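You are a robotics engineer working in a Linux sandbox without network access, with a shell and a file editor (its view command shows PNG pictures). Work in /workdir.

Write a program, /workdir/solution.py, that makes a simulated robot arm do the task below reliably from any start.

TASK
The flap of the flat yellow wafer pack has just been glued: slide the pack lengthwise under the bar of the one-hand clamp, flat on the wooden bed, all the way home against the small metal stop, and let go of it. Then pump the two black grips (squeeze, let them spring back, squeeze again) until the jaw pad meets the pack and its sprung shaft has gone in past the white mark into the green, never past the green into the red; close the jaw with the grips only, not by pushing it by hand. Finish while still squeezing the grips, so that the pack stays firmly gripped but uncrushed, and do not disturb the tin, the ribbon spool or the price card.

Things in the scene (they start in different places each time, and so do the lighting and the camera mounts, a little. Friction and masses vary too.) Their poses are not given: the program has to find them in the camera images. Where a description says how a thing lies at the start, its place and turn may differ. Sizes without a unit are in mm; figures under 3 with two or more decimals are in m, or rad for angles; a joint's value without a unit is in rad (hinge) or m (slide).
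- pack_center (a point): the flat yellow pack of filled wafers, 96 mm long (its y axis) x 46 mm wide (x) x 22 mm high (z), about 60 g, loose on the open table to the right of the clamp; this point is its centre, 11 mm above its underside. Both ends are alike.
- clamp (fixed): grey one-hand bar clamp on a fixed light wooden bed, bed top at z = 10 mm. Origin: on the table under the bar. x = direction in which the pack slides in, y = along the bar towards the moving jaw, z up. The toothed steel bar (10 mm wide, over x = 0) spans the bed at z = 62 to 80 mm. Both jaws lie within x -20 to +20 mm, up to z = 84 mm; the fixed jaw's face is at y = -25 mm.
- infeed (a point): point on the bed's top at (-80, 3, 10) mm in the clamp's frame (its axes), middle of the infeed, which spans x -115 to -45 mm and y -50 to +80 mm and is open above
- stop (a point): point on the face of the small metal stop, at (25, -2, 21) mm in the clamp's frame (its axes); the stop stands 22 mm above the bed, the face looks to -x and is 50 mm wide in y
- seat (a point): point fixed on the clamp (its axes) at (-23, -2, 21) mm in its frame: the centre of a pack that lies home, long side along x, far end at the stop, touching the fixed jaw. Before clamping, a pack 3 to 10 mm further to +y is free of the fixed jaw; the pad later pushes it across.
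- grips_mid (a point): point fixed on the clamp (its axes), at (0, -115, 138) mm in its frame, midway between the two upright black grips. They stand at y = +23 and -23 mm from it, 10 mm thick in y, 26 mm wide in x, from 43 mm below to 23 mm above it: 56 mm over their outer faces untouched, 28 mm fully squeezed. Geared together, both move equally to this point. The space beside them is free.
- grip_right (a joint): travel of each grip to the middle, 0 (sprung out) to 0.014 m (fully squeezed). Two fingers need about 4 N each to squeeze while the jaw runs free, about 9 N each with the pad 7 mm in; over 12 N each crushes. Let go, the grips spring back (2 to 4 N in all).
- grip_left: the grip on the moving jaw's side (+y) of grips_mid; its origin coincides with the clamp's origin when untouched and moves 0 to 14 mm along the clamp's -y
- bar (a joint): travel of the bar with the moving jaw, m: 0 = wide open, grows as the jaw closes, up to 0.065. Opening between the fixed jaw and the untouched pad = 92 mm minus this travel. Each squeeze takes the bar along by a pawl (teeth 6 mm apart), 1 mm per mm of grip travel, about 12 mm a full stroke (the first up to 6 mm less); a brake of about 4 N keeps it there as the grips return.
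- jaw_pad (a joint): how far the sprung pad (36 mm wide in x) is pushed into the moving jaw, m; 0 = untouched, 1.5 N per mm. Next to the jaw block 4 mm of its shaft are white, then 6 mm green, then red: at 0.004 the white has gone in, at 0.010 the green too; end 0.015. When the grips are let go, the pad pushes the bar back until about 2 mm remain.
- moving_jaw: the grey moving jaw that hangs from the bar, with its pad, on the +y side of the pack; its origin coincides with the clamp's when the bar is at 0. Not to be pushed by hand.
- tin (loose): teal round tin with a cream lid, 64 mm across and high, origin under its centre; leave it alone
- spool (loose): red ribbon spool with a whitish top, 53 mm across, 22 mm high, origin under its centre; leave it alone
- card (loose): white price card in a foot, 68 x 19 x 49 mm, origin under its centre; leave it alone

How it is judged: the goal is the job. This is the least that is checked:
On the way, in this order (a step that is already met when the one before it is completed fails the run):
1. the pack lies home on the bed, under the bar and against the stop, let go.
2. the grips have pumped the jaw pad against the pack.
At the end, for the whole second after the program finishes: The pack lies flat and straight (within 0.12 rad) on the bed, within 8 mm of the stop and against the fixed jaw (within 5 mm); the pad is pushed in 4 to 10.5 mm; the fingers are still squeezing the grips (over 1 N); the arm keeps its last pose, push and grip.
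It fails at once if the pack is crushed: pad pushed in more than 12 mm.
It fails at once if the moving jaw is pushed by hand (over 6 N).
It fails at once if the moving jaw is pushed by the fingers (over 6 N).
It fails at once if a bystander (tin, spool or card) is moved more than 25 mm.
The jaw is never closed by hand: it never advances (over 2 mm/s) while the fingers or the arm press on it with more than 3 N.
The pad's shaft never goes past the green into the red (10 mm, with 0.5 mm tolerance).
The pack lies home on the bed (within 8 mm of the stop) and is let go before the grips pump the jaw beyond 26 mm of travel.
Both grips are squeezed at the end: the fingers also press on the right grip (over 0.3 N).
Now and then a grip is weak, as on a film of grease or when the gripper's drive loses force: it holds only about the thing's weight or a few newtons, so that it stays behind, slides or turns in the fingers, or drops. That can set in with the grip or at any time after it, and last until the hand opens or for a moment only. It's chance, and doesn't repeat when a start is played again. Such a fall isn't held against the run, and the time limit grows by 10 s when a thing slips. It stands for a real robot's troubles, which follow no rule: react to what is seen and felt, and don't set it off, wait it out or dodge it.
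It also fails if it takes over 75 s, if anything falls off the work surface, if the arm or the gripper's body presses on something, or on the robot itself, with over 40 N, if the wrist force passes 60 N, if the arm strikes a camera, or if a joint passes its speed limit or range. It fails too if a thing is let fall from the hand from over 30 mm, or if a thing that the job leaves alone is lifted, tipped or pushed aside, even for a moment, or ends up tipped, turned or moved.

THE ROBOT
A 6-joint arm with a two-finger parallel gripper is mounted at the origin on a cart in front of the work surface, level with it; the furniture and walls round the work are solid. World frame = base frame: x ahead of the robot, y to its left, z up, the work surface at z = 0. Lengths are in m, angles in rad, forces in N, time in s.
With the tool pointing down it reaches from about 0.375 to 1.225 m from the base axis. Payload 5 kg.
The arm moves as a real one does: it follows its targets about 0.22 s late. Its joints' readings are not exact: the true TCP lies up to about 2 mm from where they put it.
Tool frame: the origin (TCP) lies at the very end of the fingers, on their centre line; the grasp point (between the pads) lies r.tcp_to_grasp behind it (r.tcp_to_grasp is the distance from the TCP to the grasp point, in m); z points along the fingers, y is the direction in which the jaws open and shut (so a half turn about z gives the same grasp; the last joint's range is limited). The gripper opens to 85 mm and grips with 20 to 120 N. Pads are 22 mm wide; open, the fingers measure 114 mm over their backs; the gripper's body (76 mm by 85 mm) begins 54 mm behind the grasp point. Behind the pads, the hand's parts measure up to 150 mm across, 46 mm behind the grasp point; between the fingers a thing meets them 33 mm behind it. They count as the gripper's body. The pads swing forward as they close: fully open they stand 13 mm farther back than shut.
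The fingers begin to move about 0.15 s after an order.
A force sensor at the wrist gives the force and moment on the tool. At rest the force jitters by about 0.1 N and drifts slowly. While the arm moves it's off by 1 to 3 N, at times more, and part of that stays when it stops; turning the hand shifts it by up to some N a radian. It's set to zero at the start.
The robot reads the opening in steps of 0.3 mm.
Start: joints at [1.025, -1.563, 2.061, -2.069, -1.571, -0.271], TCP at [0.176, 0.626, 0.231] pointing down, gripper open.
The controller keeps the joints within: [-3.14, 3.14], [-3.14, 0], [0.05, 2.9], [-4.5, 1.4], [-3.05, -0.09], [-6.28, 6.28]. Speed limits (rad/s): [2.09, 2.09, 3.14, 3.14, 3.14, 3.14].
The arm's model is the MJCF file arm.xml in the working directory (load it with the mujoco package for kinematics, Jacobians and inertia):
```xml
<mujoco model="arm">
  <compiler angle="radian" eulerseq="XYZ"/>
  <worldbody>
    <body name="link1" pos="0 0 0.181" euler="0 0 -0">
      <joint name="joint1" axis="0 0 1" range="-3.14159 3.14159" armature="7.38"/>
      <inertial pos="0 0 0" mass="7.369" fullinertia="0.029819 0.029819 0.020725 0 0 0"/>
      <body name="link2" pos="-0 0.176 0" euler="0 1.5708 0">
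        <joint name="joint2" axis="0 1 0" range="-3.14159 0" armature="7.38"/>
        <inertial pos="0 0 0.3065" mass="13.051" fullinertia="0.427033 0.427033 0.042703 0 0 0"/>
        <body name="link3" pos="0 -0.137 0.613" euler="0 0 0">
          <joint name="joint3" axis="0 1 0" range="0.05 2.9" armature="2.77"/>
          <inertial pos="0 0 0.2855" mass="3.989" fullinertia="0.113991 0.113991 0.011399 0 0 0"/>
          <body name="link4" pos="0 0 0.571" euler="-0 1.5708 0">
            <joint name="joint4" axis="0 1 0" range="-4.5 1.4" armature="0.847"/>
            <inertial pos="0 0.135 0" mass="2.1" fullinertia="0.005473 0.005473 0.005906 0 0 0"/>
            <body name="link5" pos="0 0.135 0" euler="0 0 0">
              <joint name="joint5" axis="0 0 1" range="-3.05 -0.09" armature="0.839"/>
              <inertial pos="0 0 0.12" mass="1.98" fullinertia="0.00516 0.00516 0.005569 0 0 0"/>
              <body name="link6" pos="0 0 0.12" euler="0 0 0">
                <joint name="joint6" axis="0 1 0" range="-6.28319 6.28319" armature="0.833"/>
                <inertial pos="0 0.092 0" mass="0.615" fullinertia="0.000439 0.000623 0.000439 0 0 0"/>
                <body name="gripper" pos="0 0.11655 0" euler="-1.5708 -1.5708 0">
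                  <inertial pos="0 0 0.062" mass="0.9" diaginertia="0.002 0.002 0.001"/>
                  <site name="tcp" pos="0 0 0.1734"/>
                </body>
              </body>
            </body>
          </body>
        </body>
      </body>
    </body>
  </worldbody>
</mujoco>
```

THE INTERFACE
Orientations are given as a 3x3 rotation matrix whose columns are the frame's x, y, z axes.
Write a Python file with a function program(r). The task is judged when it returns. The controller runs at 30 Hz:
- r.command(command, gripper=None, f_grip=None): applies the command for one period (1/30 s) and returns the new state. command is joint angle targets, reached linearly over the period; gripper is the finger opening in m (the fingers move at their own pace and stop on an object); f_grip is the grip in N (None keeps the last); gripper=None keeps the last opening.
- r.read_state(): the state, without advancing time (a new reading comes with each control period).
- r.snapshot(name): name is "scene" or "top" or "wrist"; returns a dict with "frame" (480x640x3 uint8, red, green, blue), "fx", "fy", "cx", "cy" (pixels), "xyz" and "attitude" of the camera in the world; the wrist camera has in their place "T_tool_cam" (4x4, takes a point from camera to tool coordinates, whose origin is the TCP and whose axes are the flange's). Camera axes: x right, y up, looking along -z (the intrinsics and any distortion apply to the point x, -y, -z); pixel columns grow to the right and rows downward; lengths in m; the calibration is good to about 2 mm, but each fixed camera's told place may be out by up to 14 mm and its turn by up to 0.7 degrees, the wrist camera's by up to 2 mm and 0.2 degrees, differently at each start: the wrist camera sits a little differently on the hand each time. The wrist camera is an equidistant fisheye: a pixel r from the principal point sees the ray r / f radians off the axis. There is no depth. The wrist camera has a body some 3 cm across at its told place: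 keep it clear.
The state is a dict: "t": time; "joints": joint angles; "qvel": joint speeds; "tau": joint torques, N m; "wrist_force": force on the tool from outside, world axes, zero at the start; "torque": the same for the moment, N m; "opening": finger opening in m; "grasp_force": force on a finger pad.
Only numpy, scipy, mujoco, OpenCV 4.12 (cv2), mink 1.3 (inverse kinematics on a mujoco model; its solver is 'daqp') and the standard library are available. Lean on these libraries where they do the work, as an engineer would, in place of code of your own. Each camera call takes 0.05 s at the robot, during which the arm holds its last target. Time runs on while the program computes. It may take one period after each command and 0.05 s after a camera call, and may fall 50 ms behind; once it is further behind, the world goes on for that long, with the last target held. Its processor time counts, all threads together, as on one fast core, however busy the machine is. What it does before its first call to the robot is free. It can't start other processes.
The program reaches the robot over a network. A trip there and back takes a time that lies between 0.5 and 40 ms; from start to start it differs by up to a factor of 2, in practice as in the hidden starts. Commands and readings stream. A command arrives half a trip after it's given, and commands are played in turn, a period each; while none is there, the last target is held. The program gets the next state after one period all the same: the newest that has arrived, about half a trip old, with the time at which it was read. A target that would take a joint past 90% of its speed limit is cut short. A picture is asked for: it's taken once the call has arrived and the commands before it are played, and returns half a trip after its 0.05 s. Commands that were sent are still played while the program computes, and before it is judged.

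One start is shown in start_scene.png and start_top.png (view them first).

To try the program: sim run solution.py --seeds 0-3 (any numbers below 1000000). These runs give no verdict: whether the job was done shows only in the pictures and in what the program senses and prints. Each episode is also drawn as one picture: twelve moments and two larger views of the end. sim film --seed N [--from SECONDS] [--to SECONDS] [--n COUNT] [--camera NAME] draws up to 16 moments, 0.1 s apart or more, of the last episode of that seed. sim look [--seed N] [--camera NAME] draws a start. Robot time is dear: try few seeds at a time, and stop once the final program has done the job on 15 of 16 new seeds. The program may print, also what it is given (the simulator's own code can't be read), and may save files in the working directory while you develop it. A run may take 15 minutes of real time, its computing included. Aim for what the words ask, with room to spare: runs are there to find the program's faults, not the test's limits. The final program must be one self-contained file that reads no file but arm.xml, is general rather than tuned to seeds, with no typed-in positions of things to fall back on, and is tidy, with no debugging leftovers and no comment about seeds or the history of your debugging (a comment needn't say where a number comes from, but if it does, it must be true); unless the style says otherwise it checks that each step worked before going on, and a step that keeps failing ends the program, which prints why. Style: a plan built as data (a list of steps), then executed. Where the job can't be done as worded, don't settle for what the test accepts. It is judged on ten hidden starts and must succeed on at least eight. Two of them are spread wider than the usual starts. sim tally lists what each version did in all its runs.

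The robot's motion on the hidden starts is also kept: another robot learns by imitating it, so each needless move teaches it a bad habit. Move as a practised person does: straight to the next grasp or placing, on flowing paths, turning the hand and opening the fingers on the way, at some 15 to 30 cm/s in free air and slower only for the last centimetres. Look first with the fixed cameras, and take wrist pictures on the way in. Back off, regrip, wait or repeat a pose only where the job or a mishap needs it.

View /workdir/start_scene.png

View /workdir/start_top.png

```bash
cd /workdir; ls -la; sim --help; sim run --help; sim look --help; sim film --help; nproc; which python python3
```

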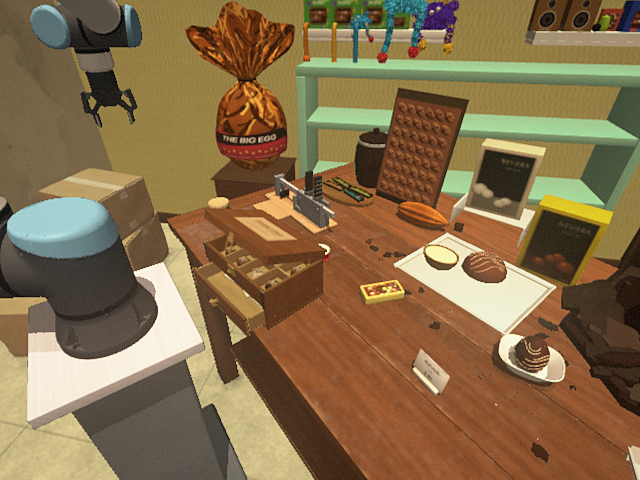

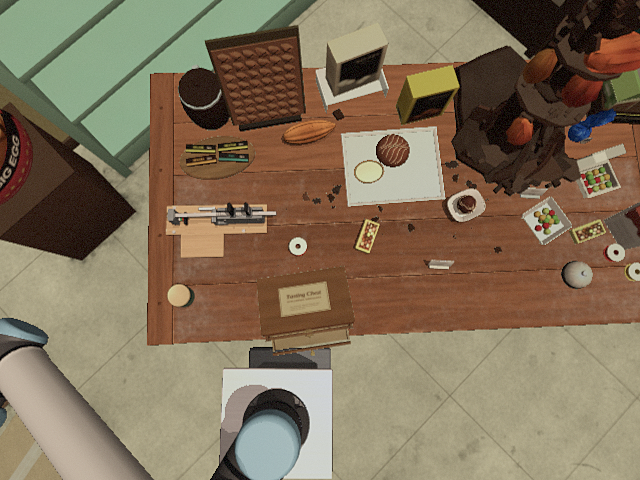

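```text
total 1108
drwxr-xr-x  3 agent agent   4096 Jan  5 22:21 .
drwxr-xr-x 23 root  root    4096 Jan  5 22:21 ..
-rw-r--r--  1 agent agent   1916 Jan  1  1970 arm.xml
drwxr-xr-x  2 agent agent   4096 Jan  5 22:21 pics
-rw-r--r--  1 agent agent 567065 Jan  1  1970 start_scene.png
-rw-r--r--  1 agent agent 548226 Jan  1  1970 start_top.png
usage: sim [-h] {run,look,film,tally} ...

positional arguments:
  {run,look,film,tally}

options:
  -h, --help            show this help message and exit
usage: sim run [-h] [--seeds SEEDS] [--film] program

positional arguments:
  program

options:
  -h, --help     show this help message and exit
  --seeds SEEDS
  --film
usage: sim look [-h] [--seed SEED] [--camera CAMERA]

options:
  -h, --help       show this help message and exit
  --seed SEED
  --camera CAMERA
usage: sim film [-h] [--seed SEED] [--from START] [--to STOP] [--n N]
                [--camera CAMERA]

options:
  -h, --help       show this help message and exit
  --seed SEED
  --from START
  --to STOP
  --n N
  --camera CAMERA
4
/bin/python
/bin/python3
```

```bash
cd /workdir; for s in 0 1 2 3 4 5 6 7; do sim look --seed $s --camera top; done; sim look --seed 1; sim look --seed 1 --camera wrist; ls pics; python -c "import matplotlib, PIL"
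```

```text
picture: /workdir/pics/look_1.png
picture: /workdir/pics/look_2.png
picture: /workdir/pics/look_3.png
picture: /workdir/pics/look_4.png
picture: /workdir/pics/look_5.png
picture: /workdir/pics/look_6.png
picture: /workdir/pics/look_7.png
picture: /workdir/pics/look_8.png
picture: /workdir/pics/look_9.png
picture: /workdir/pics/look_10.png
look_1.png
look_10.png
look_2.png
look_3.png
look_4.png
look_5.png
look_6.png
look_7.png
look_8.png
look_9.png
Traceback (most recent call last):
  File "<string>", line 1, in <module>
    import matplotlib, PIL
ModuleNotFoundError: No module named 'matplotlib'
```

```bash
cd /workdir; python -c "
import cv2,numpy as np
im=[cv2.imread(f'pics/look_{i}.png') for i in range(1,11)]
print([i.shape for i in im])
cv2.imwrite('m1.png',np.vstack([np.hstack(im[0:2]),np.hstack(im[2:4])]))
cv2.imwrite('m2.png',np.vstack([np.hstack(im[4:6]),np.hstack(im[6:8])]))
cv2.imwrite('m3.png',np.hstack(im[8:10]))
"
```

View /workdir/m1.png

View /workdir/m2.png

View /workdir/m3.png

```text
[(480, 640, 3), (480, 640, 3), (480, 640, 3), (480, 640, 3), (480, 640, 3), (480, 640, 3), (480, 640, 3), (480, 640, 3), (480, 640, 3), (480, 640, 3)]
```

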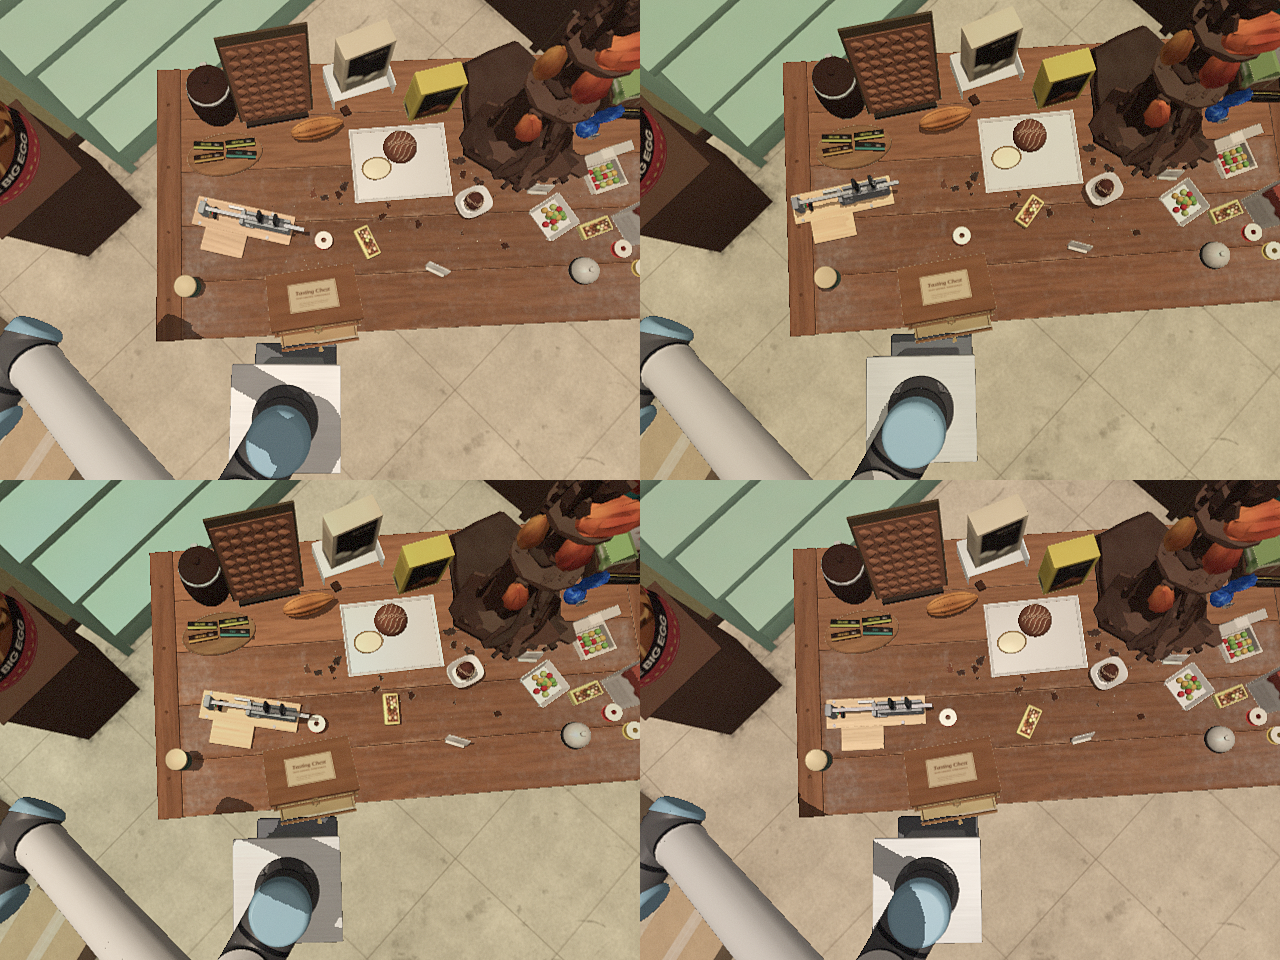

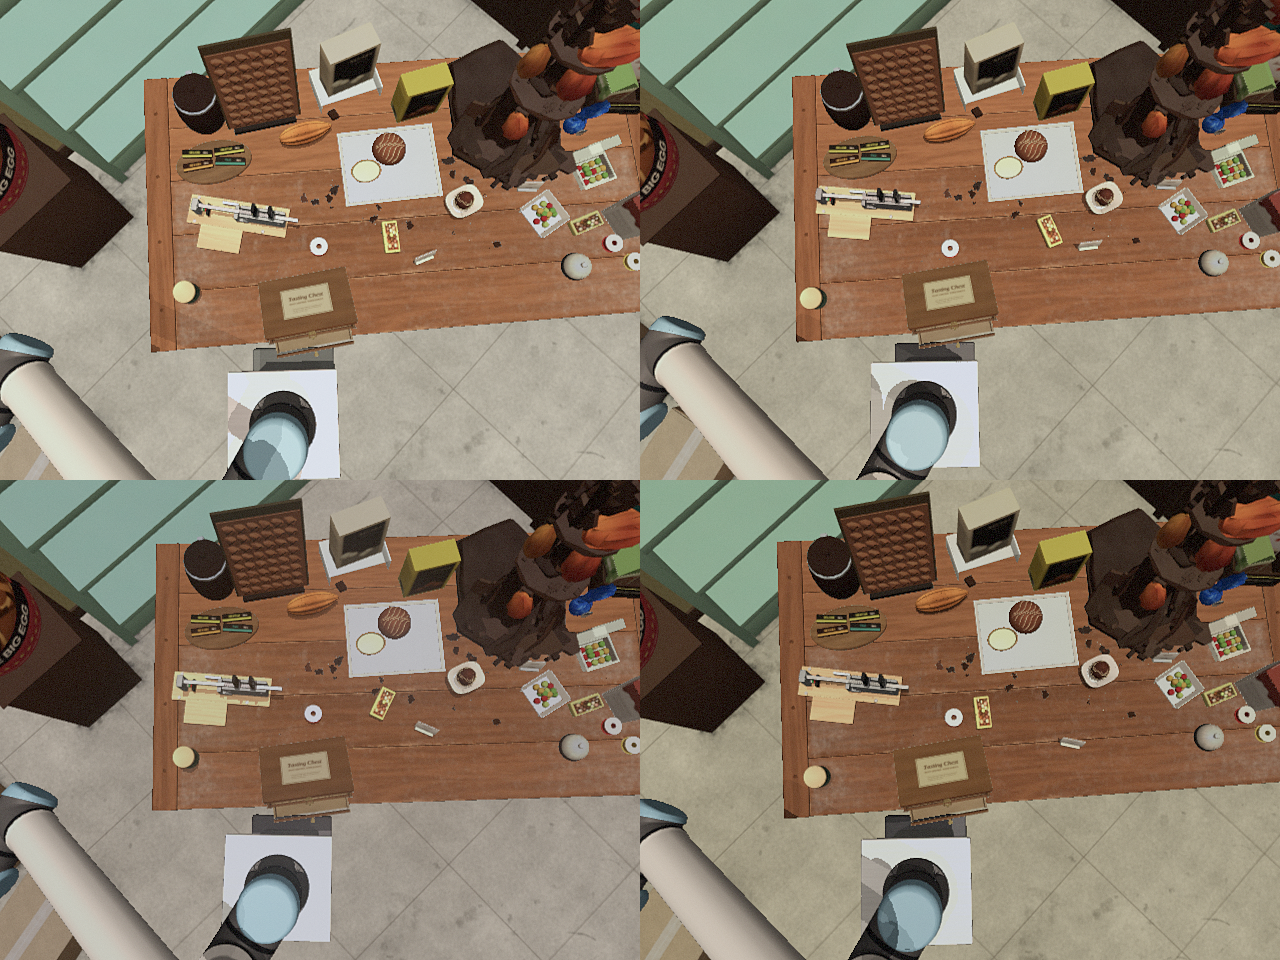

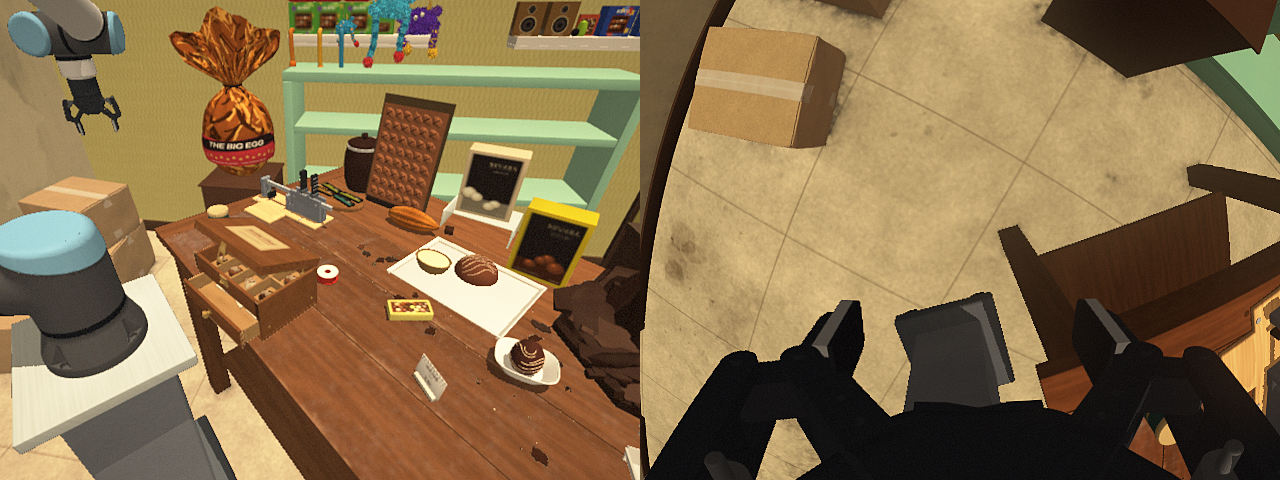

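```bash
cd /workdir; mkdir -p data; cat > grab.py <<'E'
import pickle, time, numpy as np, os
def program(r):
    d={n:r.snapshot(n) for n in ("top","scene","wrist")}
    d['state']=r.read_state()
    k=len([f for f in os.listdir('data') if f.startswith('s')])
    pickle.dump(d,open(f'data/s{int(d["top"]["frame"].sum())}.pkl','wb'))
    np.set_printoptions(precision=4,suppress=True)
    print(int(d["top"]["frame"].sum()), r.tcp_to_grasp, [a for a in dir(r) if a[0]!='_'])
    for n in ("top","scene","wrist"): print(n,{k:v for k,v in d[n].items() if k!='frame'})
    print(d['state'])
E
time sim run grab.py --seeds 0-1; ls data
```

```text
seed 0: ran (1.46 s)
  peaks (forces smoothed over 0.04 s; joint_speed as a share of its limit): {'wrist_N': 0.03, 'joint_speed': 0.0}
  printed:
    117210612 0.0187 ['MotionError', 'command', 'read_state', 'snapshot', 'tcp_to_grasp']
    top {'fx': 468.05034665575744, 'fy': 468.05034665575744, 'cx': 316.3364161781576, 'cy': 245.17929395792436, 'xyz': array([ 0.3096, -0.0849,  1.4097]), 'attitude': array([[-0.0031,  0.99  , -0.1408],
           [-1.    , -0.0028,  0.0018],
           [ 0.0014,  0.1408,  0.99  ]])}
    scene {'fx': 352.617187445056, 'fy': 352.617187445056, 'cx': 317.7724902774456, 'cy': 238.94922617655146, 'xyz': array([ 0.0612, -0.698 ,  0.5777]), 'attitude': array([[ 0.8065,  0.349 , -0.4773],
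           [-0.5904,  0.4297, -0.6832],
           [-0.0333,  0.8328,  0.5526]])}
    wrist {'fx': 371.64829954431775, 'fy': 371.64829954431775, 'cx': 314.85052832631106, 'cy': 239.47976841625982, 'T_tool_cam': array([[ 0.0013,  0.9614,  0.2752,  0.0696],
           [ 1.    , -0.0011, -0.0008, -0.0071],
           [-0.0004,  0.2752, -0.9614, -0.143 ],
           [ 0.    ,  0.    ,  0.    ,  1.    ]])}
    {'t': 0.1583, 'joints': array([ 1.025 , -1.5633,  2.0612, -2.0688, -1.5708, -0.271 ]), 'qvel': array([ 0.0011, -0.0006, -0.0003, -0.0003, -0.0001,  0.0001]), 'tau': array([  0.0983, -42.3677, -41.425 ,  -4.1259,   0.0327,  -0.0523]), 'wrist_force': array([-0.1111,  0.0729, -0.0921]), 'torque': array([-0.0015,  0.0037, -0.0001]), 'grasp_force': 0.0, 'opening': 0.085544}
seed 1: ran (1.46 s)
  peaks (forces smoothed over 0.04 s; joint_speed as a share of its limit): {'wrist_N': 0.03, 'joint_speed': 0.0}
  printed:
    114297523 0.0187 ['MotionError', 'command', 'read_state', 'snapshot', 'tcp_to_grasp']
    top {'fx': 468.05034665575744, 'fy': 468.05034665575744, 'cx': 316.3364161781576, 'cy': 245.17929395792436, 'xyz': array([ 0.2995, -0.0926,  1.3989]), 'attitude': array([[-0.0189,  0.9929, -0.1171],
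           [-0.9998, -0.0189,  0.0013],
           [-0.0009,  0.1172,  0.9931]])}
    scene {'fx': 352.617187445056, 'fy': 352.617187445056, 'cx': 317.7724902774456, 'cy': 238.94922617655146, 'xyz': array([ 0.0809, -0.6773,  0.5727]), 'attitude': array([[ 0.8085,  0.3255, -0.4903],
           [-0.5885,  0.442 , -0.677 ],
           [-0.0037,  0.8359,  0.5489]])}
    wrist {'fx': 371.64829954431775, 'fy': 371.64829954431775, 'cx': 314.85052832631106, 'cy': 239.47976841625982, 'T_tool_cam': array([[ 0.0013,  0.9614,  0.2752,  0.0696],
           [ 1.    , -0.0011, -0.0008, -0.0071],
           [-0.0004,  0.2752, -0.9614, -0.143 ],
           [ 0.    ,  0.    ,  0.    ,  1.    ]])}
    {'t': 0.1583, 'joints': array([ 1.025 , -1.5633,  2.0612, -2.0688, -1.5708, -0.271 ]), 'qvel': array([ 0.001 ,  0.    , -0.0002, -0.0003,  0.0003,  0.0005]), 'tau': array([  0.1152, -42.2514, -41.3954,  -4.0596,  -0.0321,  -0.0403]), 'wrist_force': array([ 0.0077,  0.111 , -0.0271]), 'torque': array([-0.001 ,  0.0104, -0.0024]), 'grasp_force': 0.0, 'opening': 0.085544}
2 run
s114297523.pkl
s117210612.pkl

real	0m2.280s
user	0m0.022s
sys	0m0.000s
```

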